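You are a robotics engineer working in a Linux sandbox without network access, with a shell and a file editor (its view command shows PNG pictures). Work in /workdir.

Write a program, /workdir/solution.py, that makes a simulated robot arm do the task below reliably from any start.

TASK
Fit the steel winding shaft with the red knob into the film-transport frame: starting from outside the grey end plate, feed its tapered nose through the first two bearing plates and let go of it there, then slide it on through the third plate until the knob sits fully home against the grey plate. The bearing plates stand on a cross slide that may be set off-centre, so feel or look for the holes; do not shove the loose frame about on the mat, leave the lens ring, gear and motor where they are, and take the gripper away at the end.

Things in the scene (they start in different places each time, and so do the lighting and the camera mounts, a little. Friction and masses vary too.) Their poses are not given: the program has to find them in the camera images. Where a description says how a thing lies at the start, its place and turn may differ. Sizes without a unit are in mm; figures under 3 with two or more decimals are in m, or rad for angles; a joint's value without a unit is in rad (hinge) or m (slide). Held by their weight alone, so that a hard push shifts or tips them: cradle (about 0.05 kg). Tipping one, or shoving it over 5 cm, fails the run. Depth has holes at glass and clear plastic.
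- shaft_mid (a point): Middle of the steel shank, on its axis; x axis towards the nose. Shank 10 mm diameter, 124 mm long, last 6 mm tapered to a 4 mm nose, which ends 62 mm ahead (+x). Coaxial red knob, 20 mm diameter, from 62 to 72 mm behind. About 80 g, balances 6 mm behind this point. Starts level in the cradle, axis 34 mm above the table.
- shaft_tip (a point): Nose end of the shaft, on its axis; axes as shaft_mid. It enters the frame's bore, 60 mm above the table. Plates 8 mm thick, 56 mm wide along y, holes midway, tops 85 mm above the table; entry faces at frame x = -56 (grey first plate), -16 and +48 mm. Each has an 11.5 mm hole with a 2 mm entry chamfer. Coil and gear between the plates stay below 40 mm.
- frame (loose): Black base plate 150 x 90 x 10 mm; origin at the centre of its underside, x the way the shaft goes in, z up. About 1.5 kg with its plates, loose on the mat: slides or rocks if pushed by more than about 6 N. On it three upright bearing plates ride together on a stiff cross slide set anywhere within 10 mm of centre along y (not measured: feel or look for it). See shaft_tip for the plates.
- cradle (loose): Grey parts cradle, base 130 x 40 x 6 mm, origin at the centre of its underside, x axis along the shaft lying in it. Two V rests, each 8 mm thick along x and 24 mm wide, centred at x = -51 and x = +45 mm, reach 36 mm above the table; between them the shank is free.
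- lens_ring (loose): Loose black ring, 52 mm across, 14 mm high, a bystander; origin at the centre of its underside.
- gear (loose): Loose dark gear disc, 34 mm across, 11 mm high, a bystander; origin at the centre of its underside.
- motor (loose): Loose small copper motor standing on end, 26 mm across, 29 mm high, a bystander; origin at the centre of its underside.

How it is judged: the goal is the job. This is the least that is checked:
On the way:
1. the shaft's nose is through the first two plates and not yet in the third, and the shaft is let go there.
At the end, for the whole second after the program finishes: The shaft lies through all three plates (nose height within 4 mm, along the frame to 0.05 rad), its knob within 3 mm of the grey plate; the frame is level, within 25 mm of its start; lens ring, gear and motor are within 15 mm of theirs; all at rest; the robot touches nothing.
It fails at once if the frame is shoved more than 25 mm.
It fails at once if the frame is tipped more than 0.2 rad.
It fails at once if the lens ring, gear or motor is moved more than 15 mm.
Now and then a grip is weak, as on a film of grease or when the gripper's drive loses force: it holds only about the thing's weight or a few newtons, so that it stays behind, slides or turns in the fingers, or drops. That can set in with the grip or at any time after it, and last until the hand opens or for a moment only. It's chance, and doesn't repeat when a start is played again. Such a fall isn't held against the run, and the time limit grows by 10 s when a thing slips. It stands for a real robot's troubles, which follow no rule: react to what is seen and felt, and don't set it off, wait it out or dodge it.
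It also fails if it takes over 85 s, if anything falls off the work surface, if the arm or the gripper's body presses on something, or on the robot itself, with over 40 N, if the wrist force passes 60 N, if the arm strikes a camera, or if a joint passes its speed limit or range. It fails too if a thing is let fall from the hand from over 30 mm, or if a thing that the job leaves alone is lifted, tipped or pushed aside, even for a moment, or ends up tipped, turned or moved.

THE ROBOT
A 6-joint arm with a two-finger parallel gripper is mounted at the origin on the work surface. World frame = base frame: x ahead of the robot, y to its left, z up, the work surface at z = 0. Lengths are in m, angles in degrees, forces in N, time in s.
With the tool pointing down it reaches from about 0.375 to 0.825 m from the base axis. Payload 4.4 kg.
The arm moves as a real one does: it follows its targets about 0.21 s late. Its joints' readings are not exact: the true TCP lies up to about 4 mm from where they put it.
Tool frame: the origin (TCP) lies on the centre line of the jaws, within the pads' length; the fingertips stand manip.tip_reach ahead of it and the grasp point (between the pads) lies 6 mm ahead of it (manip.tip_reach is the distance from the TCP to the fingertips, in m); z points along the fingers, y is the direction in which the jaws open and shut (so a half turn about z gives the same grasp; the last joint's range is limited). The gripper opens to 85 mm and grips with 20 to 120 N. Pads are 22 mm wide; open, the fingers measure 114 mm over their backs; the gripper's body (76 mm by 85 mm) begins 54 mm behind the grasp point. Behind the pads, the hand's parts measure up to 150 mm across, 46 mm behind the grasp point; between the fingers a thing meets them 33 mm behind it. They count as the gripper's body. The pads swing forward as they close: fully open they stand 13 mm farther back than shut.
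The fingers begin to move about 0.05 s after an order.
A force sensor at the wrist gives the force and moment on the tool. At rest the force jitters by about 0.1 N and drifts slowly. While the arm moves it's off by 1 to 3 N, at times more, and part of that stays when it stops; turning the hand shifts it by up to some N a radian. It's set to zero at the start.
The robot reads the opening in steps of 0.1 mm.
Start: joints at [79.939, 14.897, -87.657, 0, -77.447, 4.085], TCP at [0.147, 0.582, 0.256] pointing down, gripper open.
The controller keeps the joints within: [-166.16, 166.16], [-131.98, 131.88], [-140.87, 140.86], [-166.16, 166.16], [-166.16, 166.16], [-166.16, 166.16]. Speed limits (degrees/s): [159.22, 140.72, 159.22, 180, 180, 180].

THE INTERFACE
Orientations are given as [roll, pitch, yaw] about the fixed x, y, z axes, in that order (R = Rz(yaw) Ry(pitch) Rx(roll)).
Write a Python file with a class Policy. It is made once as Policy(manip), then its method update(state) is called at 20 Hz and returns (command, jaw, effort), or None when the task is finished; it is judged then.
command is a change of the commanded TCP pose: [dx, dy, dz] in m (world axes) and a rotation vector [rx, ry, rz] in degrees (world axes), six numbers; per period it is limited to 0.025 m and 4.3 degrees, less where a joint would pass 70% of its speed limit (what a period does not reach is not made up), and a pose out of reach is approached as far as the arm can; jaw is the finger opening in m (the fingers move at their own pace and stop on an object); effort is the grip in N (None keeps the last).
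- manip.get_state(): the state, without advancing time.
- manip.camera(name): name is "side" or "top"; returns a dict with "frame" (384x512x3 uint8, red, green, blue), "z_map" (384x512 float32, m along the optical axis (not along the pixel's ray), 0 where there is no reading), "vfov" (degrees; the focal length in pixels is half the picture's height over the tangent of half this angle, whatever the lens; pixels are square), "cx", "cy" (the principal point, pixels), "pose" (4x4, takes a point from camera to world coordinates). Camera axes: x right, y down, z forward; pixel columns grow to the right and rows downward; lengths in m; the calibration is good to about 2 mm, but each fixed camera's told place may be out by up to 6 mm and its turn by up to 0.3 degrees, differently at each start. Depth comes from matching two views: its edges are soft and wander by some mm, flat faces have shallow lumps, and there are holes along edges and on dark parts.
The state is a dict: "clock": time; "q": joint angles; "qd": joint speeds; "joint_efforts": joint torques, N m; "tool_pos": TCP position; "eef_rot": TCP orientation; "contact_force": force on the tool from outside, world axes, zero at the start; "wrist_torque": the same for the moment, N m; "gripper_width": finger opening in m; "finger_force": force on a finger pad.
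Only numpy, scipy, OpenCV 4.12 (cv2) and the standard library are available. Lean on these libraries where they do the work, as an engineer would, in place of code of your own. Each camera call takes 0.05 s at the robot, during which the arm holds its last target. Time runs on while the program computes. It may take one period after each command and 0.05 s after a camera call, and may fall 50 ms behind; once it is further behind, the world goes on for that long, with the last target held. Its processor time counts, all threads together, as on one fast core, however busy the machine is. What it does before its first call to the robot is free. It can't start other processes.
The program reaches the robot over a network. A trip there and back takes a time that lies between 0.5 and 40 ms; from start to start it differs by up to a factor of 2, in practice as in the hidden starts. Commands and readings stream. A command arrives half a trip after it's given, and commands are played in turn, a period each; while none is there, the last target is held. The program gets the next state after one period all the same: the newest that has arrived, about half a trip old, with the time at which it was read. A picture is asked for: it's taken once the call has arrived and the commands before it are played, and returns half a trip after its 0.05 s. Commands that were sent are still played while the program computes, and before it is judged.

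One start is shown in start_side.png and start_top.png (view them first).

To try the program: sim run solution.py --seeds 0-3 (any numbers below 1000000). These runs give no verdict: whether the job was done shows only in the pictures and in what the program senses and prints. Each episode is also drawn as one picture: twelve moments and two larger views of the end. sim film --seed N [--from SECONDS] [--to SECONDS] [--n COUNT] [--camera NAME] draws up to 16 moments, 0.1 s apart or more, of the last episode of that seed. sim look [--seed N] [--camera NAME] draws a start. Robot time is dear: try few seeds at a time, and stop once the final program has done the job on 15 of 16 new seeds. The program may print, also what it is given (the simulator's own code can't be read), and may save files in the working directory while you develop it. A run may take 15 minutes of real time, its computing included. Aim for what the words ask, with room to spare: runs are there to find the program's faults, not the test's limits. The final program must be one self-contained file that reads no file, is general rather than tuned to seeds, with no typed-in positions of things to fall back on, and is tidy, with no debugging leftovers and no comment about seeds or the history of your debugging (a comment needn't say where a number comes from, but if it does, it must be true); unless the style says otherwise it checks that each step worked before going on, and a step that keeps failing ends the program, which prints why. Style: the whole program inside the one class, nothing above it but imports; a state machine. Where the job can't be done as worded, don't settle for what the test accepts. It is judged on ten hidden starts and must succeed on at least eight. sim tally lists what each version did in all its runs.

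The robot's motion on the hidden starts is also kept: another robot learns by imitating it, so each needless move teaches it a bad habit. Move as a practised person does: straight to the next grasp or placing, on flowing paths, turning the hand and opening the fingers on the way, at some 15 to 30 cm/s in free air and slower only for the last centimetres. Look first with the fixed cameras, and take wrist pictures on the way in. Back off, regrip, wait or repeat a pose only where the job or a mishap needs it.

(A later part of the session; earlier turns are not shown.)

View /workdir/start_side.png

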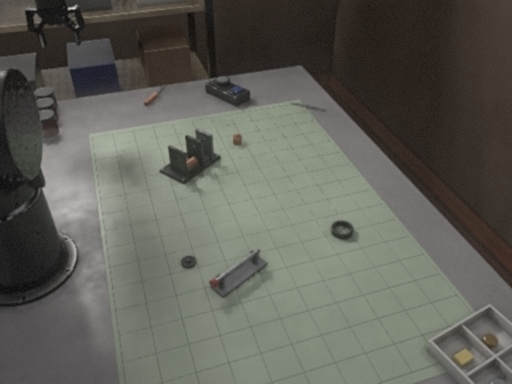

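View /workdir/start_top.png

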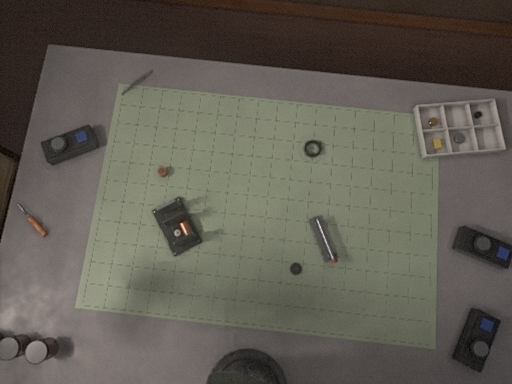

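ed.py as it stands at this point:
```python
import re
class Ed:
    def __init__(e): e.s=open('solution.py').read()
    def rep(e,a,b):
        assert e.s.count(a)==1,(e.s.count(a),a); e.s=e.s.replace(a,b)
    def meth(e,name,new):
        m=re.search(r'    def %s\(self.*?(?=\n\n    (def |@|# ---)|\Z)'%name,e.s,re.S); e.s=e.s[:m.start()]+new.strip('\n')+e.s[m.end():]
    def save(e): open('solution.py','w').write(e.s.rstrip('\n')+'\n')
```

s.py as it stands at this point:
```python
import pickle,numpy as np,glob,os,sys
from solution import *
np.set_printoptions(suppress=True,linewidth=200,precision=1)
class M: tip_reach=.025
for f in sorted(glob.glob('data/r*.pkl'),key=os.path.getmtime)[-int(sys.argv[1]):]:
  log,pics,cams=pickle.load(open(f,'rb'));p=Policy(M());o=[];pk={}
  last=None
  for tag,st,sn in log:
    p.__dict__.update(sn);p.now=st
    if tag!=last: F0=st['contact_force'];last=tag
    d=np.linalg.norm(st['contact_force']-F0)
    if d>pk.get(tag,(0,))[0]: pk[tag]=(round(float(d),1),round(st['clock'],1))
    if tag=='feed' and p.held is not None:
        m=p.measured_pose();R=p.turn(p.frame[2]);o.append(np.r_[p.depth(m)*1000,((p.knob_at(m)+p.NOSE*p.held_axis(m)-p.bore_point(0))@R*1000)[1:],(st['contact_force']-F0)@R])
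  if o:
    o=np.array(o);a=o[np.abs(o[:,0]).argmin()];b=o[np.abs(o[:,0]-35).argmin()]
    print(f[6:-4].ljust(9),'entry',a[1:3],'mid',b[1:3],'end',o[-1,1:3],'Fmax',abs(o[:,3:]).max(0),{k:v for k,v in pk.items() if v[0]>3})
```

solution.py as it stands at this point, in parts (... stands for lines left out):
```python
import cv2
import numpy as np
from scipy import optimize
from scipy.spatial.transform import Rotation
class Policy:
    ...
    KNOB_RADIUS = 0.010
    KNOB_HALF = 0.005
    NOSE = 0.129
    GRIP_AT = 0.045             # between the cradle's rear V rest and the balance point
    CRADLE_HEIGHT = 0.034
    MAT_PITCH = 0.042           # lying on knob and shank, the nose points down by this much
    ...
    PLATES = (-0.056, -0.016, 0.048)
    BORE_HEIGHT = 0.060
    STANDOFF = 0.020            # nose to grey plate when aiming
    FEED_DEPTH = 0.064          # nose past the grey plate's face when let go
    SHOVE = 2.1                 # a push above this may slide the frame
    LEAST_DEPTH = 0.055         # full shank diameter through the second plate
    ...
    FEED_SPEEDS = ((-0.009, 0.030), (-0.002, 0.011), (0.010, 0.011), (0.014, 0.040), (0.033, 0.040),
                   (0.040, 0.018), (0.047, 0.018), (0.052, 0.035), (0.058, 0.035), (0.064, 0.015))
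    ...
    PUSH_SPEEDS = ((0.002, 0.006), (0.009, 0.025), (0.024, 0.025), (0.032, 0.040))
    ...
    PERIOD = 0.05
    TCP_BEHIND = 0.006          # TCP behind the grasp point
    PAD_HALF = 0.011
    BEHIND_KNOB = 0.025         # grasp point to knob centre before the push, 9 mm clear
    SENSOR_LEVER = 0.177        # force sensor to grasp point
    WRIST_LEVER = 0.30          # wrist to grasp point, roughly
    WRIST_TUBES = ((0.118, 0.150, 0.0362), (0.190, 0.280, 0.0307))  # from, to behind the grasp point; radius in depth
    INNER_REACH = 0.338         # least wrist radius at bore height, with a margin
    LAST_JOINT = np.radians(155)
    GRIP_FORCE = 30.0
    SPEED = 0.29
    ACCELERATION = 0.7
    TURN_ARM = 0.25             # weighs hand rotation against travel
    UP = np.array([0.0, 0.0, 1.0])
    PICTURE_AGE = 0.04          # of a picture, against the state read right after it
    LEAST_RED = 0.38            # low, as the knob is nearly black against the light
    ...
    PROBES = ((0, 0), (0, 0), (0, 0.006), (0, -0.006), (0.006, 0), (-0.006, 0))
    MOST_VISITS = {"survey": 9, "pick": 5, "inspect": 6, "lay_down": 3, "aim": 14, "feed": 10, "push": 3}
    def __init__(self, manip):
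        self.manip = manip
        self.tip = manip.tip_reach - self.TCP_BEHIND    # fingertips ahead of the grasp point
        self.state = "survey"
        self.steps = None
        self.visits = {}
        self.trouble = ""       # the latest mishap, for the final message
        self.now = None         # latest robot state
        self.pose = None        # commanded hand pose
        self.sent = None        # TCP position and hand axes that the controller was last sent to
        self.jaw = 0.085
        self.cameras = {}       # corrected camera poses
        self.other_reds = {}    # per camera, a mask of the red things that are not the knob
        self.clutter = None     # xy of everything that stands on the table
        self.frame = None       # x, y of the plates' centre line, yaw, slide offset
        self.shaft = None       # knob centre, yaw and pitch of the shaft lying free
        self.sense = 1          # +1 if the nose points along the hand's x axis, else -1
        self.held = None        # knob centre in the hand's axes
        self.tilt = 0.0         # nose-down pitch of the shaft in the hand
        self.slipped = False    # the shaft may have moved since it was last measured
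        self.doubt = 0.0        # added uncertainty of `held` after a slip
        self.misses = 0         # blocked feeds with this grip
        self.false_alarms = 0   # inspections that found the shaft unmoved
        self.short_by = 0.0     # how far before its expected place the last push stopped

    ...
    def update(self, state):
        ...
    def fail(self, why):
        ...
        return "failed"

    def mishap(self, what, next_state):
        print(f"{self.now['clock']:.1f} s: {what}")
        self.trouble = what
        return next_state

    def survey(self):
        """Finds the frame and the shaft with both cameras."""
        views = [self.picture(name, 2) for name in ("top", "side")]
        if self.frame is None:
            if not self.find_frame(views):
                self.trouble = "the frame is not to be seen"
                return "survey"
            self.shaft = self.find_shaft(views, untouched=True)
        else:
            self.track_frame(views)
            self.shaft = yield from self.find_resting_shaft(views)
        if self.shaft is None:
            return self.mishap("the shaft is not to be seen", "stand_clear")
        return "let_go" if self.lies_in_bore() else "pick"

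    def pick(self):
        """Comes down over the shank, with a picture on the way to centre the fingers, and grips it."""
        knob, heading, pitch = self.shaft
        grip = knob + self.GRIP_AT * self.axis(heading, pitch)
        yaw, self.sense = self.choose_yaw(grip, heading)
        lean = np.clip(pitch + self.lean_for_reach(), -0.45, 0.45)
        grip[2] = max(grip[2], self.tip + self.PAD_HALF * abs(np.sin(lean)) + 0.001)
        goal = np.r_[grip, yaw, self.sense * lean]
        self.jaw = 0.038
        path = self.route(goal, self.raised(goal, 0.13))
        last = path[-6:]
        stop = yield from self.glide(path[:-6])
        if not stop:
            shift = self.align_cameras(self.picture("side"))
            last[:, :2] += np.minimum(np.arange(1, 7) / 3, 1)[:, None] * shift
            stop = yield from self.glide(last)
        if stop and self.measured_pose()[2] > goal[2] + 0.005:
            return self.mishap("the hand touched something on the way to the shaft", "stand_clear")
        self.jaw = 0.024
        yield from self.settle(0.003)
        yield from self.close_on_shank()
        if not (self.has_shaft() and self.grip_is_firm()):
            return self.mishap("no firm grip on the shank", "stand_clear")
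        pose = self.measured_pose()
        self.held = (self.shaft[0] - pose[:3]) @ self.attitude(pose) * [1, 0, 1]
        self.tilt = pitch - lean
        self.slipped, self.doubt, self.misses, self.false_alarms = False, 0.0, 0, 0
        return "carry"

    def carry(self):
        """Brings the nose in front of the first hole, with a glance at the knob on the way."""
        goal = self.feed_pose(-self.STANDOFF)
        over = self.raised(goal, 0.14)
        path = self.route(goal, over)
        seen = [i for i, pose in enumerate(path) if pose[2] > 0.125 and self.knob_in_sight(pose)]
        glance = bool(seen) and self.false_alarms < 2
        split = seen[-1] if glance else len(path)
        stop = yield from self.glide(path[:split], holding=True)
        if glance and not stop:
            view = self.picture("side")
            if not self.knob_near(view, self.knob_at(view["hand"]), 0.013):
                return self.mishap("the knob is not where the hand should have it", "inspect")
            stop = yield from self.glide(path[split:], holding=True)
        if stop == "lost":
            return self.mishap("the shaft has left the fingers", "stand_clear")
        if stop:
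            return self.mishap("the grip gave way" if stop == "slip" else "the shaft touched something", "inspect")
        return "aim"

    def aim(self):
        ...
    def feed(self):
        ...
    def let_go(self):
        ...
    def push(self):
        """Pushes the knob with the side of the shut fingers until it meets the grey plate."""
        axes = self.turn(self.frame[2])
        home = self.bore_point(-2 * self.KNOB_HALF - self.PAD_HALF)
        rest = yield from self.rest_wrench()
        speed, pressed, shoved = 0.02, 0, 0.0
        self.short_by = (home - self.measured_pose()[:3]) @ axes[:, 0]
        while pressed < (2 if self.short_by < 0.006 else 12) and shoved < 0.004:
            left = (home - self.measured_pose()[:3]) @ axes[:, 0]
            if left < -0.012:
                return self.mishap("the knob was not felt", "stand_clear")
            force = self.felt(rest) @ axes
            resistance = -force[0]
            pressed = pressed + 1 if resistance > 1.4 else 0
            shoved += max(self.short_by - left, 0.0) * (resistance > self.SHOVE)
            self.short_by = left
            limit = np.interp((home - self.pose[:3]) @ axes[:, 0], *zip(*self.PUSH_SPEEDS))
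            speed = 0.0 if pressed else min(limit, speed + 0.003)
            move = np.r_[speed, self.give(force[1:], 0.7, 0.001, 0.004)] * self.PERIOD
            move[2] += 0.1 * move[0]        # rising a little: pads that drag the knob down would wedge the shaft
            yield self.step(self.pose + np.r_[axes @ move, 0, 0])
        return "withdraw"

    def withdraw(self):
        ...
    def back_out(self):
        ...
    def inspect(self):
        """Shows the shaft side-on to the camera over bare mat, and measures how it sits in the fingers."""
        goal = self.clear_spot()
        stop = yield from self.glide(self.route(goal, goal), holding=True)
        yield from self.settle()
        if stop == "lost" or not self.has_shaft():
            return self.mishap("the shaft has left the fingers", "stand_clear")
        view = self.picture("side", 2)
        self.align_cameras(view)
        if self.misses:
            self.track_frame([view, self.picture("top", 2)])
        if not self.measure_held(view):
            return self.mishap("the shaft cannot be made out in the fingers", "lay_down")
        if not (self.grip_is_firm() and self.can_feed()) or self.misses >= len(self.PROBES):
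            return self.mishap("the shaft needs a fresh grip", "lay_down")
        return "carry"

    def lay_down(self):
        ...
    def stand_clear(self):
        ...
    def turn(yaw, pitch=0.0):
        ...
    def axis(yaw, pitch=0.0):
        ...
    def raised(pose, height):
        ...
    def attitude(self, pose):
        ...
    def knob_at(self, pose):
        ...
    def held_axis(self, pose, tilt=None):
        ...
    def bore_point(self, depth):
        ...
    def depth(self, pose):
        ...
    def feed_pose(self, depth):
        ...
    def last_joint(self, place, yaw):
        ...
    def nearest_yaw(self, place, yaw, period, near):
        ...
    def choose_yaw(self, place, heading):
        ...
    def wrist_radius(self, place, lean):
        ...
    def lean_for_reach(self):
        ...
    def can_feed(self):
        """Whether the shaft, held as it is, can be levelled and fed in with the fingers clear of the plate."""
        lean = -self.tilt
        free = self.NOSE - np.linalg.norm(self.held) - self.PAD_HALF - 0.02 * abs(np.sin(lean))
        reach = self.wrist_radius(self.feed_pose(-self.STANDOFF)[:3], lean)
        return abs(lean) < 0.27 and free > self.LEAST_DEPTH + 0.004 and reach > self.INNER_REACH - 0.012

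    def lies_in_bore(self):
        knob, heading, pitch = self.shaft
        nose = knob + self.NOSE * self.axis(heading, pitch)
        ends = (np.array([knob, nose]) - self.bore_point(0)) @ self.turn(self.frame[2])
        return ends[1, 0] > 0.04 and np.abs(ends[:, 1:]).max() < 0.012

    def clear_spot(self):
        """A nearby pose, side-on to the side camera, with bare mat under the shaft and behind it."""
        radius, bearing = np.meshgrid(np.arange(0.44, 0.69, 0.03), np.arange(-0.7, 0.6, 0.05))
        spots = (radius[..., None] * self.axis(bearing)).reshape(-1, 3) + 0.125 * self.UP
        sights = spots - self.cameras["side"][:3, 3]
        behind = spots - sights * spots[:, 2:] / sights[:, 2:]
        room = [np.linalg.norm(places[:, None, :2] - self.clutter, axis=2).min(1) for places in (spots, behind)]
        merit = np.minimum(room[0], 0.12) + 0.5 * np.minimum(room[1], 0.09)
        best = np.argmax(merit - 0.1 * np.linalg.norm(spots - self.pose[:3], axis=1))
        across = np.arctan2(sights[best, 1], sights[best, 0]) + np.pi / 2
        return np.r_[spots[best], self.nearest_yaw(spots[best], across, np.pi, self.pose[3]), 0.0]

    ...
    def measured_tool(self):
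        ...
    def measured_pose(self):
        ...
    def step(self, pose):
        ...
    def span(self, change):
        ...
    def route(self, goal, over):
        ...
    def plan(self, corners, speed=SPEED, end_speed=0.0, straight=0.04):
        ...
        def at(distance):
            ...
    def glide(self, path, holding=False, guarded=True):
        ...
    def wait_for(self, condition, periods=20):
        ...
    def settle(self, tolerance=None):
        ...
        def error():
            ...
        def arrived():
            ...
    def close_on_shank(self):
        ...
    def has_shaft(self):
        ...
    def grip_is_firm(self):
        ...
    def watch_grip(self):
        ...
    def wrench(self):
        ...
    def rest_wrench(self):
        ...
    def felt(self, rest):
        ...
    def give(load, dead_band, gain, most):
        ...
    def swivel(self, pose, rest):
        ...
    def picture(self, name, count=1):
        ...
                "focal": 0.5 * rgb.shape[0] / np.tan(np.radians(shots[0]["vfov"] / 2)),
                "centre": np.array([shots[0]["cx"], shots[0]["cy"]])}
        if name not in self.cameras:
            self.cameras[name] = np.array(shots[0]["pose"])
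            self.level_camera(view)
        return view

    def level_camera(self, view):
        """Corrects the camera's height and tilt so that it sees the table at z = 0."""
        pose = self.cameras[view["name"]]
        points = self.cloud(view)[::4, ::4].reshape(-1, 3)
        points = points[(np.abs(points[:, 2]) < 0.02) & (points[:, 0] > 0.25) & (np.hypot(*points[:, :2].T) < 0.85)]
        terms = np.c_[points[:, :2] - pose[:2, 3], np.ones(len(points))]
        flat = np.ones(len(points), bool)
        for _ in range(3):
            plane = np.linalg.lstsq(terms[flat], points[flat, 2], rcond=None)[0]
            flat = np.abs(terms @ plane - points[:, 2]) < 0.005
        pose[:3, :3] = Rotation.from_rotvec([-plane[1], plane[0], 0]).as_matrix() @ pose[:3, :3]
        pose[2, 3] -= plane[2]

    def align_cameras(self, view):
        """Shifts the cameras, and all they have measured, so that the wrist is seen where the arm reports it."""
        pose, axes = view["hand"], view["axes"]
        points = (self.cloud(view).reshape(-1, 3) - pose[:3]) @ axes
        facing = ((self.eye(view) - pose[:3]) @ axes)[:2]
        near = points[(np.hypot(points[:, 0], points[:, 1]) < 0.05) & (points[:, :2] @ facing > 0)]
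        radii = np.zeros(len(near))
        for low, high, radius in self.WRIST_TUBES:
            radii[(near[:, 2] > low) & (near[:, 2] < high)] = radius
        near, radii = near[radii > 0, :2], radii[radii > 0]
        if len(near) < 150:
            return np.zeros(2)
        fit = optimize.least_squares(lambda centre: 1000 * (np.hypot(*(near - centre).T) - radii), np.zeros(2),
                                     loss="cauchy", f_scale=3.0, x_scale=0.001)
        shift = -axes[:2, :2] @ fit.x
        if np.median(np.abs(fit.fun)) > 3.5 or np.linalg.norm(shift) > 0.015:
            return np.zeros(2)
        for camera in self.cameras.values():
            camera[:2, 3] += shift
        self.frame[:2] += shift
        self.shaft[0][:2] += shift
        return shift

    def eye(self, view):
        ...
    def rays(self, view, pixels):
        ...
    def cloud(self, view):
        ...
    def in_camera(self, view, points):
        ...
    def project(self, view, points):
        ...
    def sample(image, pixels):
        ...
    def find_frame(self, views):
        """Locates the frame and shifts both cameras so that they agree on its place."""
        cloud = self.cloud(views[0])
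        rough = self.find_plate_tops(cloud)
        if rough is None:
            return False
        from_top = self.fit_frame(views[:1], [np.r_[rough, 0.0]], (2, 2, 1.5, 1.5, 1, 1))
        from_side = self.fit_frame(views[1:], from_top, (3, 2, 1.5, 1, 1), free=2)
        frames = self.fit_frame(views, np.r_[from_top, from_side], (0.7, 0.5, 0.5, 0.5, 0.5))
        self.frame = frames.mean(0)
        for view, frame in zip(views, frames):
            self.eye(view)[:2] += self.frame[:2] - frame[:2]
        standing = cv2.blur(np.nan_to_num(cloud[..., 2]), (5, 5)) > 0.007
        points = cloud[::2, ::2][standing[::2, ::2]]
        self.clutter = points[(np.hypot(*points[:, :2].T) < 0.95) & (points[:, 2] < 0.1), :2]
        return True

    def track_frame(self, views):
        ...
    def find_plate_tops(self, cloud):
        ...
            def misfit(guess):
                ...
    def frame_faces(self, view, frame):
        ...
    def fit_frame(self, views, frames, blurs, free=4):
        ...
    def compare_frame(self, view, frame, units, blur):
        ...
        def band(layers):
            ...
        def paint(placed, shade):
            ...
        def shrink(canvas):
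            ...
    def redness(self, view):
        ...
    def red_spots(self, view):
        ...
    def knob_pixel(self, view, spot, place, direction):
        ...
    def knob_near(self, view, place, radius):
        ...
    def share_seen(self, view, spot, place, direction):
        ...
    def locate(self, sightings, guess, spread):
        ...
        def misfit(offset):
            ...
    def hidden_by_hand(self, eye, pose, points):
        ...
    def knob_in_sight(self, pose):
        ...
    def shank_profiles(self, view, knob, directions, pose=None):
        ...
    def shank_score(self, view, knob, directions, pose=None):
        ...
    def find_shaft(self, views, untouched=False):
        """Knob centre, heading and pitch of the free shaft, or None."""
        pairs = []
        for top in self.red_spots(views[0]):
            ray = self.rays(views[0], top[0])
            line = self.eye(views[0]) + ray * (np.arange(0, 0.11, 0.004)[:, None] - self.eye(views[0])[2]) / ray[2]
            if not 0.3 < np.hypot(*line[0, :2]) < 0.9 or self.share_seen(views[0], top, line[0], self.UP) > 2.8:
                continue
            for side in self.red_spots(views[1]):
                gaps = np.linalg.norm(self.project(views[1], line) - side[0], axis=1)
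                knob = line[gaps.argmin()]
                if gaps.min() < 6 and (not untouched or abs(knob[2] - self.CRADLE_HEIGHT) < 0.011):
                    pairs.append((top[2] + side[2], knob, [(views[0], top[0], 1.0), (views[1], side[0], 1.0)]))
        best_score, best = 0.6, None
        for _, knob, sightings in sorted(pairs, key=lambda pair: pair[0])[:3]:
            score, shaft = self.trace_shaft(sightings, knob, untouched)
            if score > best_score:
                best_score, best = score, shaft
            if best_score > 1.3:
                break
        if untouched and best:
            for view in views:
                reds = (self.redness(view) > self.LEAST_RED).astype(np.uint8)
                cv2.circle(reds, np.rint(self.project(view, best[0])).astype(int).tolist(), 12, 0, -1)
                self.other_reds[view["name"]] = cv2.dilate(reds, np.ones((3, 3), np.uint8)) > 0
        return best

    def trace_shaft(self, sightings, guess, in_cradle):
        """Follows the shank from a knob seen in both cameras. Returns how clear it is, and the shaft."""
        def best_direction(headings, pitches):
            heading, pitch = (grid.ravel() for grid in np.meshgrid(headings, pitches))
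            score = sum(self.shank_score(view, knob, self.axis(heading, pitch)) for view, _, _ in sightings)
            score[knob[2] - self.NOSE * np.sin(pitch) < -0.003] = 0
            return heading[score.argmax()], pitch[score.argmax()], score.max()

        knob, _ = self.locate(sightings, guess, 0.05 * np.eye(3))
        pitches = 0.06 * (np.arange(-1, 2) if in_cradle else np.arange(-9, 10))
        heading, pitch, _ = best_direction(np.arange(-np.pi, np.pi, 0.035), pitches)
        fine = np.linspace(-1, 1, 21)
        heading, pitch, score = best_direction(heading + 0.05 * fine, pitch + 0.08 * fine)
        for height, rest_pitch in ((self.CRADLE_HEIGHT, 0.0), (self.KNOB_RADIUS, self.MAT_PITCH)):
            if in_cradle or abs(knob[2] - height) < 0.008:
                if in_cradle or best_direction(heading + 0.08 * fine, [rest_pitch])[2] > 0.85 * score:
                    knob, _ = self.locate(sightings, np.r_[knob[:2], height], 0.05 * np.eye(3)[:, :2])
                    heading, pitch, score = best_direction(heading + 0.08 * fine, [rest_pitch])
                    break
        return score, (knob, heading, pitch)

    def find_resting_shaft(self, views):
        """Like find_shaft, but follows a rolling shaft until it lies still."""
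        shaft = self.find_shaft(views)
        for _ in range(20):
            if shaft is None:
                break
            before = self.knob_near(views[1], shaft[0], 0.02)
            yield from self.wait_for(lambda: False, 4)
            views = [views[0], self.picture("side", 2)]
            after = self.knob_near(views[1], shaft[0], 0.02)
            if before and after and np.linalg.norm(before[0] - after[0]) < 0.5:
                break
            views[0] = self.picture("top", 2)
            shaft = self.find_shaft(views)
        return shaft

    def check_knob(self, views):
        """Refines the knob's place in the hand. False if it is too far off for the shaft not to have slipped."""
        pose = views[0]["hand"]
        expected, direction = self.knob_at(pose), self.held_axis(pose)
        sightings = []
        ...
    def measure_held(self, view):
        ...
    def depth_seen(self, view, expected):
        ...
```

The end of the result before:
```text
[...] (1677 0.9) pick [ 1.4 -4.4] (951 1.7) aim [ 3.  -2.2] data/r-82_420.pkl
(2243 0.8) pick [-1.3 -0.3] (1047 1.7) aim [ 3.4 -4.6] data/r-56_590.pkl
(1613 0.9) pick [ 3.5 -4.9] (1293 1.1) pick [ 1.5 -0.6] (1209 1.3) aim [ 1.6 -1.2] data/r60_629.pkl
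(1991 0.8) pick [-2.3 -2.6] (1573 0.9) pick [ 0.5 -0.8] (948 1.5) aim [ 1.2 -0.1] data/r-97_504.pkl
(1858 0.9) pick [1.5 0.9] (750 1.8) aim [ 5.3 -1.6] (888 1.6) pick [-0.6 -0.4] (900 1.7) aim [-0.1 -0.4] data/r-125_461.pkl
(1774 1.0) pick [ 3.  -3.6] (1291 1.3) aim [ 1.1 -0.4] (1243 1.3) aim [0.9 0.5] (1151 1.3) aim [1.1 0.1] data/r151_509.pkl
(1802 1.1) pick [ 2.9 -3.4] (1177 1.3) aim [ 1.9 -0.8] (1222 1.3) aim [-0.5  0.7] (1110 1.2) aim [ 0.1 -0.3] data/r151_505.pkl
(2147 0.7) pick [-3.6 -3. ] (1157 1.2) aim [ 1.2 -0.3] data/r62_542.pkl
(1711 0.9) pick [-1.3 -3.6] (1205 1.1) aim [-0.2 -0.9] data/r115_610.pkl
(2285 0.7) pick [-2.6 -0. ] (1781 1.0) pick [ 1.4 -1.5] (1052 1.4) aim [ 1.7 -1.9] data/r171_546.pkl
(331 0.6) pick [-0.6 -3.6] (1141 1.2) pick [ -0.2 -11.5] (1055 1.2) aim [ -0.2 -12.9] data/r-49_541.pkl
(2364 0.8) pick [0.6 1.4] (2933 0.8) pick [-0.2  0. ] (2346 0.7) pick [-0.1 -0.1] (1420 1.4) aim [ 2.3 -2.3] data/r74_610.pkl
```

```bash
cd /workdir; python3 - <<'E'
from ed import Ed
e=Ed()
e.meth('survey','''
    def survey(self):
        """Finds the frame and the shaft with both cameras."""
        views = self.both_views()
        if self.frame is None:
            if not self.find_frame(views):
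                return self.mishap("the frame is not to be seen", "survey")
            self.shaft = self.find_shaft(views, untouched=True)
        else:
            self.track_frame(views)
            self.shaft = yield from self.find_resting_shaft(views)
        if self.shaft is None:
            return self.mishap("the shaft is not to be seen", "stand_clear")
        return "let_go" if self.nose_in_bore() > self.LEAST_DEPTH - 0.007 else "pick"
''')
e.meth('lies_in_bore','''
    def nose_in_bore(self):
        """How deep the free shaft's nose sticks in the bore; 0 if it lies elsewhere."""
        knob, heading, pitch = self.shaft
        nose = (knob + self.NOSE * self.axis(heading, pitch) - self.bore_point(0)) @ self.turn(self.frame[2])
        in_line = np.abs(nose[1:]).max() < 0.015 and np.cos(heading - self.frame[2]) > 0.95
        return nose[0] if in_line and 0 < nose[0] < 0.14 else 0.0
''')
e.rep('''0.0, 0, 0
        return "carry"''','''0.0, 0, 0
        self.bad_picks = 0
        if self.nose_in_bore():
            out = self.pose - np.r_[(self.nose_in_bore() + self.STANDOFF) * self.axis(heading, pitch), 0, 0]
            yield from self.glide(self.plan([out], speed=0.05), holding=True)
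        return "carry"''')
e.rep("grip = knob + self.GRIP_AT * self.axis(heading, pitch)","grip = knob + (self.GRIP_AT if self.bad_picks < 2 else self.GRIP_AT / 2) * self.axis(heading, pitch)\n        self.bad_picks += 1")
e.rep("        self.misses = 0         #","        self.bad_picks = 0      # failed picks in a row\n        self.misses = 0         #")
e.meth('find_resting_shaft','''
    def find_resting_shaft(self, views):
        """Like find_shaft, but follows a rolling shaft until it lies still. It may also lie in the bore."""
        depth = self.depth_seen(views[0], self.NOSE - self.KNOB_HALF)
        shaft = self.find_shaft(views)
        if shaft is None and depth is not None:
            return self.bore_point(depth - self.NOSE), self.frame[2], 0.0
        for _ in range(20):
            if shaft is None:
                break
            yield np.zeros(6)
            before, shaft = shaft, self.find_shaft(self.both_views())
            if shaft is not None and np.linalg.norm((shaft[0] - before[0])[:2]) < 0.0012:
                break
        return shaft
''')
e.rep('''    def level_camera(self, view):''','''    def both_views(self):
        return [self.picture(name, 2) for name in ("top", "side")]

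    def level_camera(self, view):''')
e.rep('''            for side in self.red_spots(views[1]):
''','''            if not untouched:       # as a last choice: on the mat, hidden from the side camera
                pairs.append((top[2] + 1.0, line[np.argmin(np.abs(line[:, 2] - self.KNOB_RADIUS))], [(views[0], top[0], 1.0)]))
            for side in self.red_spots(views[1]):
''')
e.rep('"""Follows the shank from a knob seen in both cameras. Returns','"""Follows the shank from a sighted knob. Returns')
e.rep("if left < -0.012:","if left < -0.007:")
e.rep("""            return self.mishap("the shaft cannot be made out in the fingers", "lay_down")""","""            self.held, self.tilt = 0.02 * self.UP, 1.4      # a shaft that hangs from its knob hides it
            return self.mishap("the shaft cannot be made out in the fingers", "lay_down")""")
e.rep("np.arange(0.44, 0.69, 0.03)","np.arange(0.47, 0.69, 0.03)")
e.rep("+ 0.125 * self.UP","+ 0.15 * self.UP")
e.rep("over = self.raised(goal, 0.14)\n        path = self.route(goal, over)","path = self.route(goal, self.raised(goal, 0.15))")
e.rep('''"stand_clear")
        return "done"''','''"stand_clear")
        print(f"Done: the knob landed {1000 * abs(self.short_by):.1f} mm from where it was expected,",
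              f"and the frame has moved {1000 * np.linalg.norm(self.frame[:2] - self.frame_start):.1f} mm")
        return "done"''')
e.rep("        self.frame = frames.mean(0)\n","        self.frame = frames.mean(0)\n        self.frame_start = self.frame[:2].copy()\n")
e.rep("        self.frame[:2] += shift\n","        self.frame[:2] += shift\n        self.frame_start += shift\n")
e.rep("        self.shaft = None       #","        self.frame_start = None\n        self.shaft = None       #")
e.save()
E
cat solution.py; awk 'length>120{print FILENAME": "FNR": "length}' solution.py
cat >> sab_tilt.py <<'E'
    def measure_held(s,v):
        r=Base.measure_held(s,v);print('measured',s.held,s.tilt);return r and s.visits['inspect']>1
E
cat solution.py hook.py sab_tilt.py | sed 's/-0.45, 0.45/-0.75, 0.45/' > dev.py; sim run dev.py --seeds 21-21; python3 s.py 1
```

```text
import cv2
import numpy as np
from scipy import optimize
from scipy.spatial.transform import Rotation


class Policy:
    """Fits the winding shaft into the film-transport frame.

    A state machine. Each state is a generator method that yields one motion
    command per period and returns the name of the next state.

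        survey > pick > carry > aim > feed > let_go > push > withdraw > done
        after a mishap: back_out, inspect, lay_down, stand_clear

    A hand pose is [x, y, z, yaw, lean]: the grasp point, the heading of the
    hand's x axis, and its lean about the jaw axis. Units are m, rad, N and s.
    """

    # Shaft. Distances along it count from the centre of the knob.
    KNOB_RADIUS = 0.010
    KNOB_HALF = 0.005
    NOSE = 0.129
    GRIP_AT = 0.045             # between the cradle's rear V rest and the balance point
    CRADLE_HEIGHT = 0.034
    MAT_PITCH = 0.042           # lying on knob and shank, the nose points down by this much

    # Frame
    PLATES = (-0.056, -0.016, 0.048)
    BORE_HEIGHT = 0.060
    STANDOFF = 0.020            # nose to grey plate when aiming
    FEED_DEPTH = 0.064          # nose past the grey plate's face when let go
    SHOVE = 2.1                 # a push above this may slide the frame
    LEAST_DEPTH = 0.055         # full shank diameter through the second plate

    # Feed speed against the nose's depth: slow where it meets the two chamfers
    FEED_SPEEDS = ((-0.009, 0.030), (-0.002, 0.011), (0.010, 0.011), (0.014, 0.040), (0.033, 0.040),
                   (0.040, 0.018), (0.047, 0.018), (0.052, 0.035), (0.058, 0.035), (0.064, 0.015))
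    # Push speed against the way left to go: slow at the third chamfer and where the knob lands
    PUSH_SPEEDS = ((0.002, 0.006), (0.009, 0.025), (0.024, 0.025), (0.032, 0.040))

    # Robot
    PERIOD = 0.05
    TCP_BEHIND = 0.006          # TCP behind the grasp point
    PAD_HALF = 0.011
    BEHIND_KNOB = 0.025         # grasp point to knob centre before the push, 9 mm clear
    SENSOR_LEVER = 0.177        # force sensor to grasp point
    WRIST_LEVER = 0.30          # wrist to grasp point, roughly
    WRIST_TUBES = ((0.118, 0.150, 0.0362), (0.190, 0.280, 0.0307))  # from, to behind the grasp point; radius in depth
    INNER_REACH = 0.338         # least wrist radius at bore height, with a margin
    LAST_JOINT = np.radians(155)
    GRIP_FORCE = 30.0
    SPEED = 0.29
    ACCELERATION = 0.7
    TURN_ARM = 0.25             # weighs hand rotation against travel
    UP = np.array([0.0, 0.0, 1.0])

    PICTURE_AGE = 0.04          # of a picture, against the state read right after it
    LEAST_RED = 0.38            # low, as the knob is nearly black against the light

    # Places to try (sideways, upwards) when the nose meets the plate instead of the hole
    PROBES = ((0, 0), (0, 0), (0, 0.006), (0, -0.006), (0.006, 0), (-0.006, 0))
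    MOST_VISITS = {"survey": 9, "pick": 5, "inspect": 6, "lay_down": 3, "aim": 14, "feed": 10, "push": 3}

    def __init__(self, manip):
        self.manip = manip
        self.tip = manip.tip_reach - self.TCP_BEHIND    # fingertips ahead of the grasp point
        self.state = "survey"
        self.steps = None
        self.visits = {}
        self.trouble = ""       # the latest mishap, for the final message
        self.now = None         # latest robot state
        self.pose = None        # commanded hand pose
        self.sent = None        # TCP position and hand axes that the controller was last sent to
        self.jaw = 0.085
        self.cameras = {}       # corrected camera poses
        self.other_reds = {}    # per camera, a mask of the red things that are not the knob
        self.clutter = None     # xy of everything that stands on the table
        self.frame = None       # x, y of the plates' centre line, yaw, slide offset
        self.frame_start = None
        self.shaft = None       # knob centre, yaw and pitch of the shaft lying free
        self.sense = 1          # +1 if the nose points along the hand's x axis, else -1
        self.held = None        # knob centre in the hand's axes
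        self.tilt = 0.0         # nose-down pitch of the shaft in the hand
        self.slipped = False    # the shaft may have moved since it was last measured
        self.doubt = 0.0        # added uncertainty of `held` after a slip
        self.bad_picks = 0      # failed picks in a row
        self.misses = 0         # blocked feeds with this grip
        self.false_alarms = 0   # inspections that found the shaft unmoved
        self.short_by = 0.0     # how far before its expected place the last push stopped

    # ------------------------------------------------------------------ state machine

    def update(self, state):
        self.now = state
        if self.pose is None:
            self.pose, self.sent = self.measured_pose(), self.measured_tool()
        while self.state not in ("done", "failed"):
            if self.steps is None:
                self.visits[self.state] = self.visits.get(self.state, 0) + 1
                if self.visits[self.state] > self.MOST_VISITS.get(self.state, np.inf):
                    self.state = self.fail(f"'{self.state}' keeps failing ({self.trouble})")
                    break
                self.steps = getattr(self, self.state)()
            try:
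                return next(self.steps), self.jaw, self.GRIP_FORCE
            except StopIteration as finished:
                self.state, self.steps = finished.value, None
        return None

    def fail(self, why):
        print("Stopped:", why)
        return "failed"

    def mishap(self, what, next_state):
        print(f"{self.now['clock']:.1f} s: {what}")
        self.trouble = what
        return next_state

    def survey(self):
        """Finds the frame and the shaft with both cameras."""
        views = self.both_views()
        if self.frame is None:
            if not self.find_frame(views):
                return self.mishap("the frame is not to be seen", "survey")
            self.shaft = self.find_shaft(views, untouched=True)
        else:
            self.track_frame(views)
            self.shaft = yield from self.find_resting_shaft(views)
        if self.shaft is None:
            return self.mishap("the shaft is not to be seen", "stand_clear")
        return "let_go" if self.nose_in_bore() > self.LEAST_DEPTH - 0.007 else "pick"

    def pick(self):
        """Comes down over the shank, with a picture on the way to centre the fingers, and grips it."""
        knob, heading, pitch = self.shaft
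        grip = knob + (self.GRIP_AT if self.bad_picks < 2 else self.GRIP_AT / 2) * self.axis(heading, pitch)
        self.bad_picks += 1
        yaw, self.sense = self.choose_yaw(grip, heading)
        lean = np.clip(pitch + self.lean_for_reach(), -0.45, 0.45)
        grip[2] = max(grip[2], self.tip + self.PAD_HALF * abs(np.sin(lean)) + 0.001)
        goal = np.r_[grip, yaw, self.sense * lean]
        self.jaw = 0.038
        path = self.route(goal, self.raised(goal, 0.13))
        last = path[-6:]
        stop = yield from self.glide(path[:-6])
        if not stop:
            shift = self.align_cameras(self.picture("side"))
            last[:, :2] += np.minimum(np.arange(1, 7) / 3, 1)[:, None] * shift
            stop = yield from self.glide(last)
        if stop and self.measured_pose()[2] > goal[2] + 0.005:
            return self.mishap("the hand touched something on the way to the shaft", "stand_clear")
        self.jaw = 0.024
        yield from self.settle(0.003)
        yield from self.close_on_shank()
        if not (self.has_shaft() and self.grip_is_firm()):
            return self.mishap("no firm grip on the shank", "stand_clear")
        pose = self.measured_pose()
        self.held = (self.shaft[0] - pose[:3]) @ self.attitude(pose) * [1, 0, 1]
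        self.tilt = pitch - lean
        self.slipped, self.doubt, self.misses, self.false_alarms = False, 0.0, 0, 0
        self.bad_picks = 0
        if self.nose_in_bore():
            out = self.pose - np.r_[(self.nose_in_bore() + self.STANDOFF) * self.axis(heading, pitch), 0, 0]
            yield from self.glide(self.plan([out], speed=0.05), holding=True)
        return "carry"

    def carry(self):
        """Brings the nose in front of the first hole, with a glance at the knob on the way."""
        goal = self.feed_pose(-self.STANDOFF)
        path = self.route(goal, self.raised(goal, 0.15))
        seen = [i for i, pose in enumerate(path) if pose[2] > 0.125 and self.knob_in_sight(pose)]
        glance = bool(seen) and self.false_alarms < 2
        split = seen[-1] if glance else len(path)
        stop = yield from self.glide(path[:split], holding=True)
        if glance and not stop:
            view = self.picture("side")
            if not self.knob_near(view, self.knob_at(view["hand"]), 0.013):
                return self.mishap("the knob is not where the hand should have it", "inspect")
            stop = yield from self.glide(path[split:], holding=True)
        if stop == "lost":
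            return self.mishap("the shaft has left the fingers", "stand_clear")
        if stop:
            return self.mishap("the grip gave way" if stop == "slip" else "the shaft touched something", "inspect")
        return "aim"

    def aim(self):
        """Measures hand and knob in the cameras that measured the frame, which cancels camera and arm errors."""
        yield from self.settle()
        views = [self.picture(name) for name in ("side", "top")]
        self.align_cameras(views[0])
        self.watch_grip()
        if not self.has_shaft():
            return self.mishap("the shaft has left the fingers", "stand_clear")
        if self.slipped or (not self.check_knob(views) and self.false_alarms < 2):
            return self.mishap("the shaft may have moved in the fingers", "inspect")
        return "feed"

    def feed(self):
        """Feeds the nose through two plates, giving way to what it feels, and never shoving the frame along."""
        axes = self.turn(self.frame[2])
        offset = ((self.feed_pose(0.0) - self.pose)[:3] @ axes + np.r_[0, self.PROBES[self.misses]]) * [0, 1, 1]
        free, depths = [], [self.depth(self.measured_pose())]
        speed, shoved, square_on = np.inf, 0.0, 0
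        while self.depth(self.pose) < self.FEED_DEPTH:
            self.watch_grip()
            if not self.has_shaft():
                return self.mishap("the shaft has left the fingers", "stand_clear")
            depth = self.depth(self.measured_pose())
            if depth < -0.007 or not free:
                free.append(self.wrench())
            rest = np.mean(free[-8:], 0)
            force = self.felt(rest) @ axes
            resistance = -force[0]
            shoved += max(depth - depths[-1], 0.0) * (resistance > self.SHOVE)
            square_on = square_on + 1 if resistance > max(1.5, 3.5 * np.hypot(*force[1:])) else 0
            depths.append(depth)
            if square_on >= 3 or shoved > 0.004 or (len(depths) > 30 and depth - depths[-30] < 0.001):
                if depth > self.LEAST_DEPTH:
                    break
                if square_on >= 3 and depth < 0.015:
                    self.frame[:2] += depth * axes[:2, 0]       # that is where the plate's face is
                self.misses += 1
                return self.mishap(f"the nose is blocked {1000 * depth:.0f} mm into the frame", "back_out")
            limit = np.interp(self.depth(self.pose), *zip(*self.FEED_SPEEDS))
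            if self.misses and -0.007 < depth < 0.004:
                limit = 0.006
            speed = min(limit, 0.006 if resistance > 1.3 else speed + 0.0025)
            advance = speed * np.clip((self.SHOVE - resistance) / 0.6, -1.0, 1.0)
            if square_on >= 2:
                advance = -(self.depth(self.pose) - depth) / self.PERIOD    # take back the lag
            move = np.r_[advance, self.give(force[1:], 0.35, 0.002, 0.005)] * self.PERIOD + 0.35 * offset
            offset *= 0.65
            pose = self.pose + np.r_[axes @ move, 0, 0]
            yield self.step(self.swivel(pose, rest) if depth > 0.042 else pose)
        yield from self.settle(0.002)
        depth = self.depth(self.measured_pose())
        seen = self.depth_seen(self.picture("side" if self.knob_in_sight(self.pose) else "top"), depth)
        if seen is not None and seen < min(self.LEAST_DEPTH, depth - 0.006):
            self.slipped = True
            return self.mishap("the shaft has slid back in the fingers", "back_out")
        return "let_go"

    def let_go(self):
        """Opens the fingers, draws them back past the knob and shuts them behind it."""
        forward = self.axis(self.frame[2])
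        if self.held is not None:
            self.jaw = 0.040
            if not (yield from self.wait_for(lambda: self.now["gripper_width"] > 0.018)):
                return self.fail("the fingers do not open")
            goal = self.pose.copy()
            goal[:3] = self.knob_at(self.pose) - forward * self.BEHIND_KNOB - 0.003 * self.UP
            self.held = None
            path = self.plan([goal], speed=0.15)
        else:
            behind = self.shaft[0] - forward * (self.BEHIND_KNOB + 0.003) - 0.003 * self.UP
            yaw, self.sense = self.choose_yaw(behind, self.frame[2])
            goal = np.r_[behind, yaw, self.sense * self.lean_for_reach()]
            self.jaw = 0.0
            path = self.route(goal, self.raised(goal, 0.14))
        if (yield from self.glide(path)):
            return self.mishap("the hand caught on the way behind the knob", "stand_clear")
        yield from self.settle(0.004)
        self.jaw = 0.0
        if not (yield from self.wait_for(lambda: self.now["gripper_width"] < 0.008)):
            return self.mishap("the fingers have shut on the knob", "stand_clear")
        return "push"

    def push(self):
        """Pushes the knob with the side of the shut fingers until it meets the grey plate."""
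        axes = self.turn(self.frame[2])
        home = self.bore_point(-2 * self.KNOB_HALF - self.PAD_HALF)
        rest = yield from self.rest_wrench()
        speed, pressed, shoved = 0.02, 0, 0.0
        self.short_by = (home - self.measured_pose()[:3]) @ axes[:, 0]
        while pressed < (2 if self.short_by < 0.006 else 12) and shoved < 0.004:
            left = (home - self.measured_pose()[:3]) @ axes[:, 0]
            if left < -0.007:
                return self.mishap("the knob was not felt", "stand_clear")
            force = self.felt(rest) @ axes
            resistance = -force[0]
            pressed = pressed + 1 if resistance > 1.4 else 0
            shoved += max(self.short_by - left, 0.0) * (resistance > self.SHOVE)
            self.short_by = left
            limit = np.interp((home - self.pose[:3]) @ axes[:, 0], *zip(*self.PUSH_SPEEDS))
            speed = 0.0 if pressed else min(limit, speed + 0.003)
            move = np.r_[speed, self.give(force[1:], 0.7, 0.001, 0.004)] * self.PERIOD
            move[2] += 0.1 * move[0]        # rising a little: pads that drag the knob down would wedge the shaft
< truncated lines 289-871 >
... (rgb @ np.float32([1, -1.6, 0.6])) / np.sqrt(rgb @ np.float32([1, 1, 1]) + 30)
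            red = cv2.GaussianBlur(red, (0, 0), 1.1)
            around = cv2.medianBlur(np.clip(128 + 50 * red, 0, 255).astype(np.uint8), 25)
            view["redness"] = red - (around - 127.5).astype(np.float32) / 50
        return view["redness"]

    def red_spots(self, view):
        """Red blobs, other than those known not to be the knob, as (pixel, area, copper).

        `copper` is lower for the knob than for the coil and the motor.
        """
        if "spots" not in view:
            red = self.redness(view)
            peaks = (red > self.LEAST_RED) & (red == cv2.dilate(red, np.ones((9, 9), np.uint8)))
            peaks &= ~self.other_reds.get(view["name"], np.zeros_like(peaks))
            view["spots"] = []
            for row, column in np.argwhere(peaks[9:-9, 9:-9]):
                window = np.s_[row:row + 19, column:column + 19]
                level = red[window] / red[window][9, 9]
                labels = cv2.connectedComponents((level > 0.45).astype(np.uint8))[1]
                blob = labels == labels[9, 9]
                weight = np.minimum(level[blob], 0.75) - 0.45
                pixel = weight @ np.argwhere(blob)[:, ::-1] / weight.sum() + (column, row)
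                r, g, b = view["rgb"][window][blob & (level > 0.8)].mean(0)
                if r > max(g, b) + 2 and blob.sum() >= 12:
                    view["spots"].append((pixel, blob.sum(), (g - b) / (r - g)))
        return view["spots"]

    def knob_pixel(self, view, spot, place, direction):
        """The knob's centre, from its outline: the red spot alone leans towards the lit side."""
        angles = np.linspace(0, 2 * np.pi, 32, endpoint=False)[:, None]
        across = np.linalg.svd(direction[None])[2][1:]
        rim = place + self.KNOB_RADIUS * (np.cos(angles) * across[0] + np.sin(angles) * across[1])
        ends = self.project(view, np.r_[rim + self.KNOB_HALF * direction, rim - self.KNOB_HALF * direction])
        hull = cv2.convexHull((ends - self.project(view, place)).astype(np.float32))[:, 0]
        sides = np.roll(hull, -1, 0) - hull
        lengths = np.linalg.norm(sides, axis=1)
        marks = np.linspace(0, lengths.sum(), 40, endpoint=False)
        k = np.searchsorted(np.cumsum(lengths), marks, side="right")
        along = sides[k] / lengths[k, None]
        outline = hull[k + 1 - len(hull)] - along * (np.cumsum(lengths)[k] - marks)[:, None]
        outward = along[:, ::-1] * [1, -1]
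        outward *= np.sign((outward * outline).sum(1))[:, None]
        centres = spot[0] + (np.indices((17, 17)).reshape(2, -1).T - 8) / 4
        outside, inside = (centres[:, None] + outline + step * outward for step in (0.8, -0.8))
        grey, red = np.sqrt(view["grey"]), self.redness(view)
        edge = np.tanh(np.abs(self.sample(grey, outside) - self.sample(grey, inside)) / 2).mean(1)
        tint = (self.sample(red, inside) - self.sample(red, outside)).mean(1)
        return centres[np.argmax(edge + 0.5 * tint / tint.max())]

    def knob_near(self, view, place, radius):
        """The red spot nearest to where `place` appears, if within `radius` of it."""
        expected = self.project(view, place)
        spot = min(self.red_spots(view), key=lambda spot: np.linalg.norm(spot[0] - expected), default=None)
        scale = view["focal"] / self.in_camera(view, place)[2]
        return spot if spot and np.linalg.norm(spot[0] - expected) < radius * scale else None

    def share_seen(self, view, spot, place, direction):
        """The spot's area as a share of the whole knob's outline."""
        sight = place - self.eye(view)
        end_on = abs(sight @ direction) / np.linalg.norm(sight)
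        area = np.pi * self.KNOB_RADIUS ** 2 * end_on + 4 * self.KNOB_RADIUS * self.KNOB_HALF * np.sqrt(1 - end_on ** 2)
        return spot[1] / (area * (view["focal"] / self.in_camera(view, place)[2]) ** 2)

    def locate(self, sightings, guess, spread):
        """The place that best fits (view, pixel, noise) sightings and a guess, and the squared misfit.

        The columns of `spread` are the guess's standard errors.
        """
        def misfit(offset):
            place = guess + spread @ offset
            return np.concatenate([offset] + [(self.project(view, place) - pixel) / noise for view, pixel, noise in sightings])

        fit = optimize.least_squares(misfit, np.zeros(spread.shape[1]), method="lm")
        return guess + spread @ fit.x, 2 * fit.cost

    def hidden_by_hand(self, eye, pose, points):
        """Whether the fingers or the gripper's body lie between `points` and the camera."""
        sight = eye - points
        sight /= np.linalg.norm(sight, axis=-1, keepdims=True)
        along = points[..., None, :] + np.arange(0, 0.16, 0.008)[:, None] * sight[..., None, :]
        x, y, z = np.moveaxis(np.abs((along - pose[:3]) @ self.attitude(pose) + 0.02 * self.UP), -1, 0)
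        fingers = (x < 0.017) & (y < np.interp(z, (0.03, 0.075), (0.02, 0.07))) & (along[..., 2] > pose[2] - 0.02)
        return (fingers | ((z > 0.07) & (np.hypot(x, y) < 0.048))).any(-1)

    def knob_in_sight(self, pose):
        rim = self.knob_at(pose) + 0.007 * np.r_[np.eye(3), -np.eye(3)]
        return not self.hidden_by_hand(self.cameras["side"][:3, 3], pose, rim).any()

    def shank_profiles(self, view, knob, directions, pose=None):
        """For each direction from the knob: the brightness slope across the shank, summed along it."""
        stations = np.arange(0.016, self.NOSE - 0.006, 0.003)
        points = knob + directions[:, None] * stations[:, None]
        pixels = self.project(view, points)
        run = pixels[:, -1] - pixels[:, 0]
        across = run[:, ::-1] * [-1, 1] / np.linalg.norm(run, axis=1, keepdims=True)
        across *= view["focal"] / self.in_camera(view, knob)[2]
        offsets = np.linspace(-0.008, 0.008, 9)
        strip = self.sample(np.sqrt(view["grey"]), pixels[:, :, None] + across[:, None, None] * offsets[:, None])
        slope = np.tanh(np.diff(strip, axis=2))
        if pose is not None:
            slope[self.hidden_by_hand(self.eye(view), pose, points)] = 0
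        return slope.mean(1)

    def shank_score(self, view, knob, directions, pose=None):
        """How clearly a rod, with an edge on either side, runs from the knob in each direction."""
        profile = self.shank_profiles(view, knob, directions, pose)
        return np.sqrt((np.maximum(profile, 0) ** 2).sum(1) * (np.minimum(profile, 0) ** 2).sum(1)) ** 0.5

    def find_shaft(self, views, untouched=False):
        """Knob centre, heading and pitch of the free shaft, or None."""
        pairs = []
        for top in self.red_spots(views[0]):
            ray = self.rays(views[0], top[0])
            line = self.eye(views[0]) + ray * (np.arange(0, 0.11, 0.004)[:, None] - self.eye(views[0])[2]) / ray[2]
            if not 0.3 < np.hypot(*line[0, :2]) < 0.9 or self.share_seen(views[0], top, line[0], self.UP) > 2.8:
                continue
            if not untouched:       # as a last choice: on the mat, hidden from the side camera
                pairs.append((top[2] + 1.0, line[np.argmin(np.abs(line[:, 2] - self.KNOB_RADIUS))], [(views[0], top[0], 1.0)]))
            for side in self.red_spots(views[1]):
                gaps = np.linalg.norm(self.project(views[1], line) - side[0], axis=1)
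                knob = line[gaps.argmin()]
                if gaps.min() < 6 and (not untouched or abs(knob[2] - self.CRADLE_HEIGHT) < 0.011):
                    pairs.append((top[2] + side[2], knob, [(views[0], top[0], 1.0), (views[1], side[0], 1.0)]))
        best_score, best = 0.6, None
        for _, knob, sightings in sorted(pairs, key=lambda pair: pair[0])[:3]:
            score, shaft = self.trace_shaft(sightings, knob, untouched)
            if score > best_score:
                best_score, best = score, shaft
            if best_score > 1.3:
                break
        if untouched and best:
            for view in views:
                reds = (self.redness(view) > self.LEAST_RED).astype(np.uint8)
                cv2.circle(reds, np.rint(self.project(view, best[0])).astype(int).tolist(), 12, 0, -1)
                self.other_reds[view["name"]] = cv2.dilate(reds, np.ones((3, 3), np.uint8)) > 0
        return best

    def trace_shaft(self, sightings, guess, in_cradle):
        """Follows the shank from a sighted knob. Returns how clear it is, and the shaft."""
        def best_direction(headings, pitches):
            heading, pitch = (grid.ravel() for grid in np.meshgrid(headings, pitches))
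            score = sum(self.shank_score(view, knob, self.axis(heading, pitch)) for view, _, _ in sightings)
            score[knob[2] - self.NOSE * np.sin(pitch) < -0.003] = 0
            return heading[score.argmax()], pitch[score.argmax()], score.max()

        knob, _ = self.locate(sightings, guess, 0.05 * np.eye(3))
        pitches = 0.06 * (np.arange(-1, 2) if in_cradle else np.arange(-9, 10))
        heading, pitch, _ = best_direction(np.arange(-np.pi, np.pi, 0.035), pitches)
        fine = np.linspace(-1, 1, 21)
        heading, pitch, score = best_direction(heading + 0.05 * fine, pitch + 0.08 * fine)
        for height, rest_pitch in ((self.CRADLE_HEIGHT, 0.0), (self.KNOB_RADIUS, self.MAT_PITCH)):
            if in_cradle or abs(knob[2] - height) < 0.008:
                if in_cradle or best_direction(heading + 0.08 * fine, [rest_pitch])[2] > 0.85 * score:
                    knob, _ = self.locate(sightings, np.r_[knob[:2], height], 0.05 * np.eye(3)[:, :2])
                    heading, pitch, score = best_direction(heading + 0.08 * fine, [rest_pitch])
                    break
        return score, (knob, heading, pitch)

    def find_resting_shaft(self, views):
        """Like find_shaft, but follows a rolling shaft until it lies still. It may also lie in the bore."""
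        depth = self.depth_seen(views[0], self.NOSE - self.KNOB_HALF)
        shaft = self.find_shaft(views)
        if shaft is None and depth is not None:
            return self.bore_point(depth - self.NOSE), self.frame[2], 0.0
        for _ in range(20):
            if shaft is None:
                break
            yield np.zeros(6)
            before, shaft = shaft, self.find_shaft(self.both_views())
            if shaft is not None and np.linalg.norm((shaft[0] - before[0])[:2]) < 0.0012:
                break
        return shaft

    def check_knob(self, views):
        """Refines the knob's place in the hand. False if it is too far off for the shaft not to have slipped."""
        pose = views[0]["hand"]
        expected, direction = self.knob_at(pose), self.held_axis(pose)
        sightings = []
        for view in views:
            spot = self.knob_near(view, expected, 0.02)
            in_sight = view["name"] == "side" and self.knob_in_sight(pose)
            if in_sight and not spot:
                return False
            if in_sight or (spot and self.share_seen(view, spot, expected, direction) > 0.95):
                sightings.append((view, self.knob_pixel(view, spot, expected, direction), 0.6 if in_sight else 0.9))
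        spread = self.turn(pose[3]) * np.add([0.002, 0.0015, 0.0012], self.doubt)
        knob, misfit = self.locate(sightings, expected, spread)
        if misfit > 11:
            return False
        self.held = (knob - pose[:3]) @ self.attitude(pose)
        return True

    def measure_held(self, view):
        """Measures from scratch how the shaft sits in the fingers, seen side-on. False if it cannot be made out."""
        pose = view["hand"]
        axes = self.attitude(pose)
        best_score, best = 0.1, None
        for spot in self.red_spots(view):
            pixel = spot[0]
            for _ in range(2):
                knob, _ = self.locate([(view, pixel, 0.5)], pose[:3], axes[:, [0, 2]])
                held = (knob - pose[:3]) @ axes
                if np.linalg.norm(held) > 0.13:
                    break
                tilts = np.arctan2(held[2], -self.sense * held[0]) + np.arange(-0.7, 0.7, 0.004)
                scores = self.shank_score(view, knob, self.held_axis(pose, tilts), pose)
                tilt = tilts[scores.argmax()]
                pixel = self.knob_pixel(view, spot, knob, self.held_axis(pose, tilt))
            else:
                if scores.max() > best_score:
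                    best_score, best = scores.max(), (held, tilt)
        if best is None:
            return False
        self.false_alarms += np.linalg.norm(best[0] - self.held) < 0.005 and abs(best[1] - self.tilt) < 0.04
        self.held, self.tilt = best
        self.slipped, self.doubt = False, 0.001
        return True

    def depth_seen(self, view, expected):
        """The nose's depth in the bore as told by the knob, or None if the knob is hidden."""
        forward = self.axis(self.frame[2])
        place = self.bore_point(expected - self.NOSE)
        spot = self.knob_near(view, place - 0.035 * forward, 0.055)
        if not spot or self.share_seen(view, spot, place, forward) < 0.45:
            return None
        pixel = self.knob_pixel(view, spot, place, forward)
        knob, misfit = self.locate([(view, pixel, 1.0)], place, self.turn(self.frame[2]) * [0.05, 0.002, 0.002])
        return expected + (knob - place) @ forward if misfit < 25 else None
solution.py: 478: 124
solution.py: 730: 121
solution.py: 776: 123
solution.py: 942: 127
solution.py: 989: 127
seed 21: ran (41.9 s, 0.47 s of it while the program computed)
  peaks (forces smoothed over 0.04 s; joint_speed as a share of its limit): {'wrist_N': 7.01, 'joint_speed': 0.7}
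  printed:
      align pick [-1.1 -3.5]
    8.2 s: the knob is not where the hand should have it
      align inspect [1.3 3.2]
    measured [-3.33812865e-02 -1.12787490e-17  2.84091056e-02] 0.7451026612195105
    11.1 s: the shaft cannot be made out in the fingers
      frame moved [ 0.2 -0.8  0. ]
      depth exp 124.0 seen None short 0.0
      align pick [-0.6 -1.3]
    27.4 s: the grip gave way
      align inspect [-0.1 -0.1]
    measured [-4.57970542e-02 -2.16840434e-17 -1.20819227e-02] 0.07406239285370492
      align aim [-0.  -0.6]
      aim True held [-45.8  -0.  -12.1] d [-0.  -1.2 -0.2] misfit 0.4 n 1 sight True
      depth exp 63.9 seen 64.2 short 0.0
      frame moved [ 0.  -1.1 -0.1]
      depth exp 124.0 seen None short 2.8
    Done: the knob landed 2.8 mm from where it was expected, and the frame has moved 2.0 mm
      id -49_541 pick@0.0 carry@6.0 inspect@8.1 lay_down@11.0 stand_clear@21.0 survey@23.0 pick@23.5 carry@26.9 inspect@27.4 carry@28.8 aim@30.4 feed@30.7 let_go@35.1 push@36.6 withdraw@39.2 done@40.4
seed 21 drawn, picture: /workdir/pics/film_35_21.png
1 run
-49_541   entry [1.3 2.3] mid [1.1 2. ] end [0.8 1.5] Fmax [0.8 0.8 1. ] {'carry': (3.5, 7.3), 'lay_down': (8.1, 18.8), 'push': (3.9, 39.1), 'withdraw': (4.5, 40.0)}
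```

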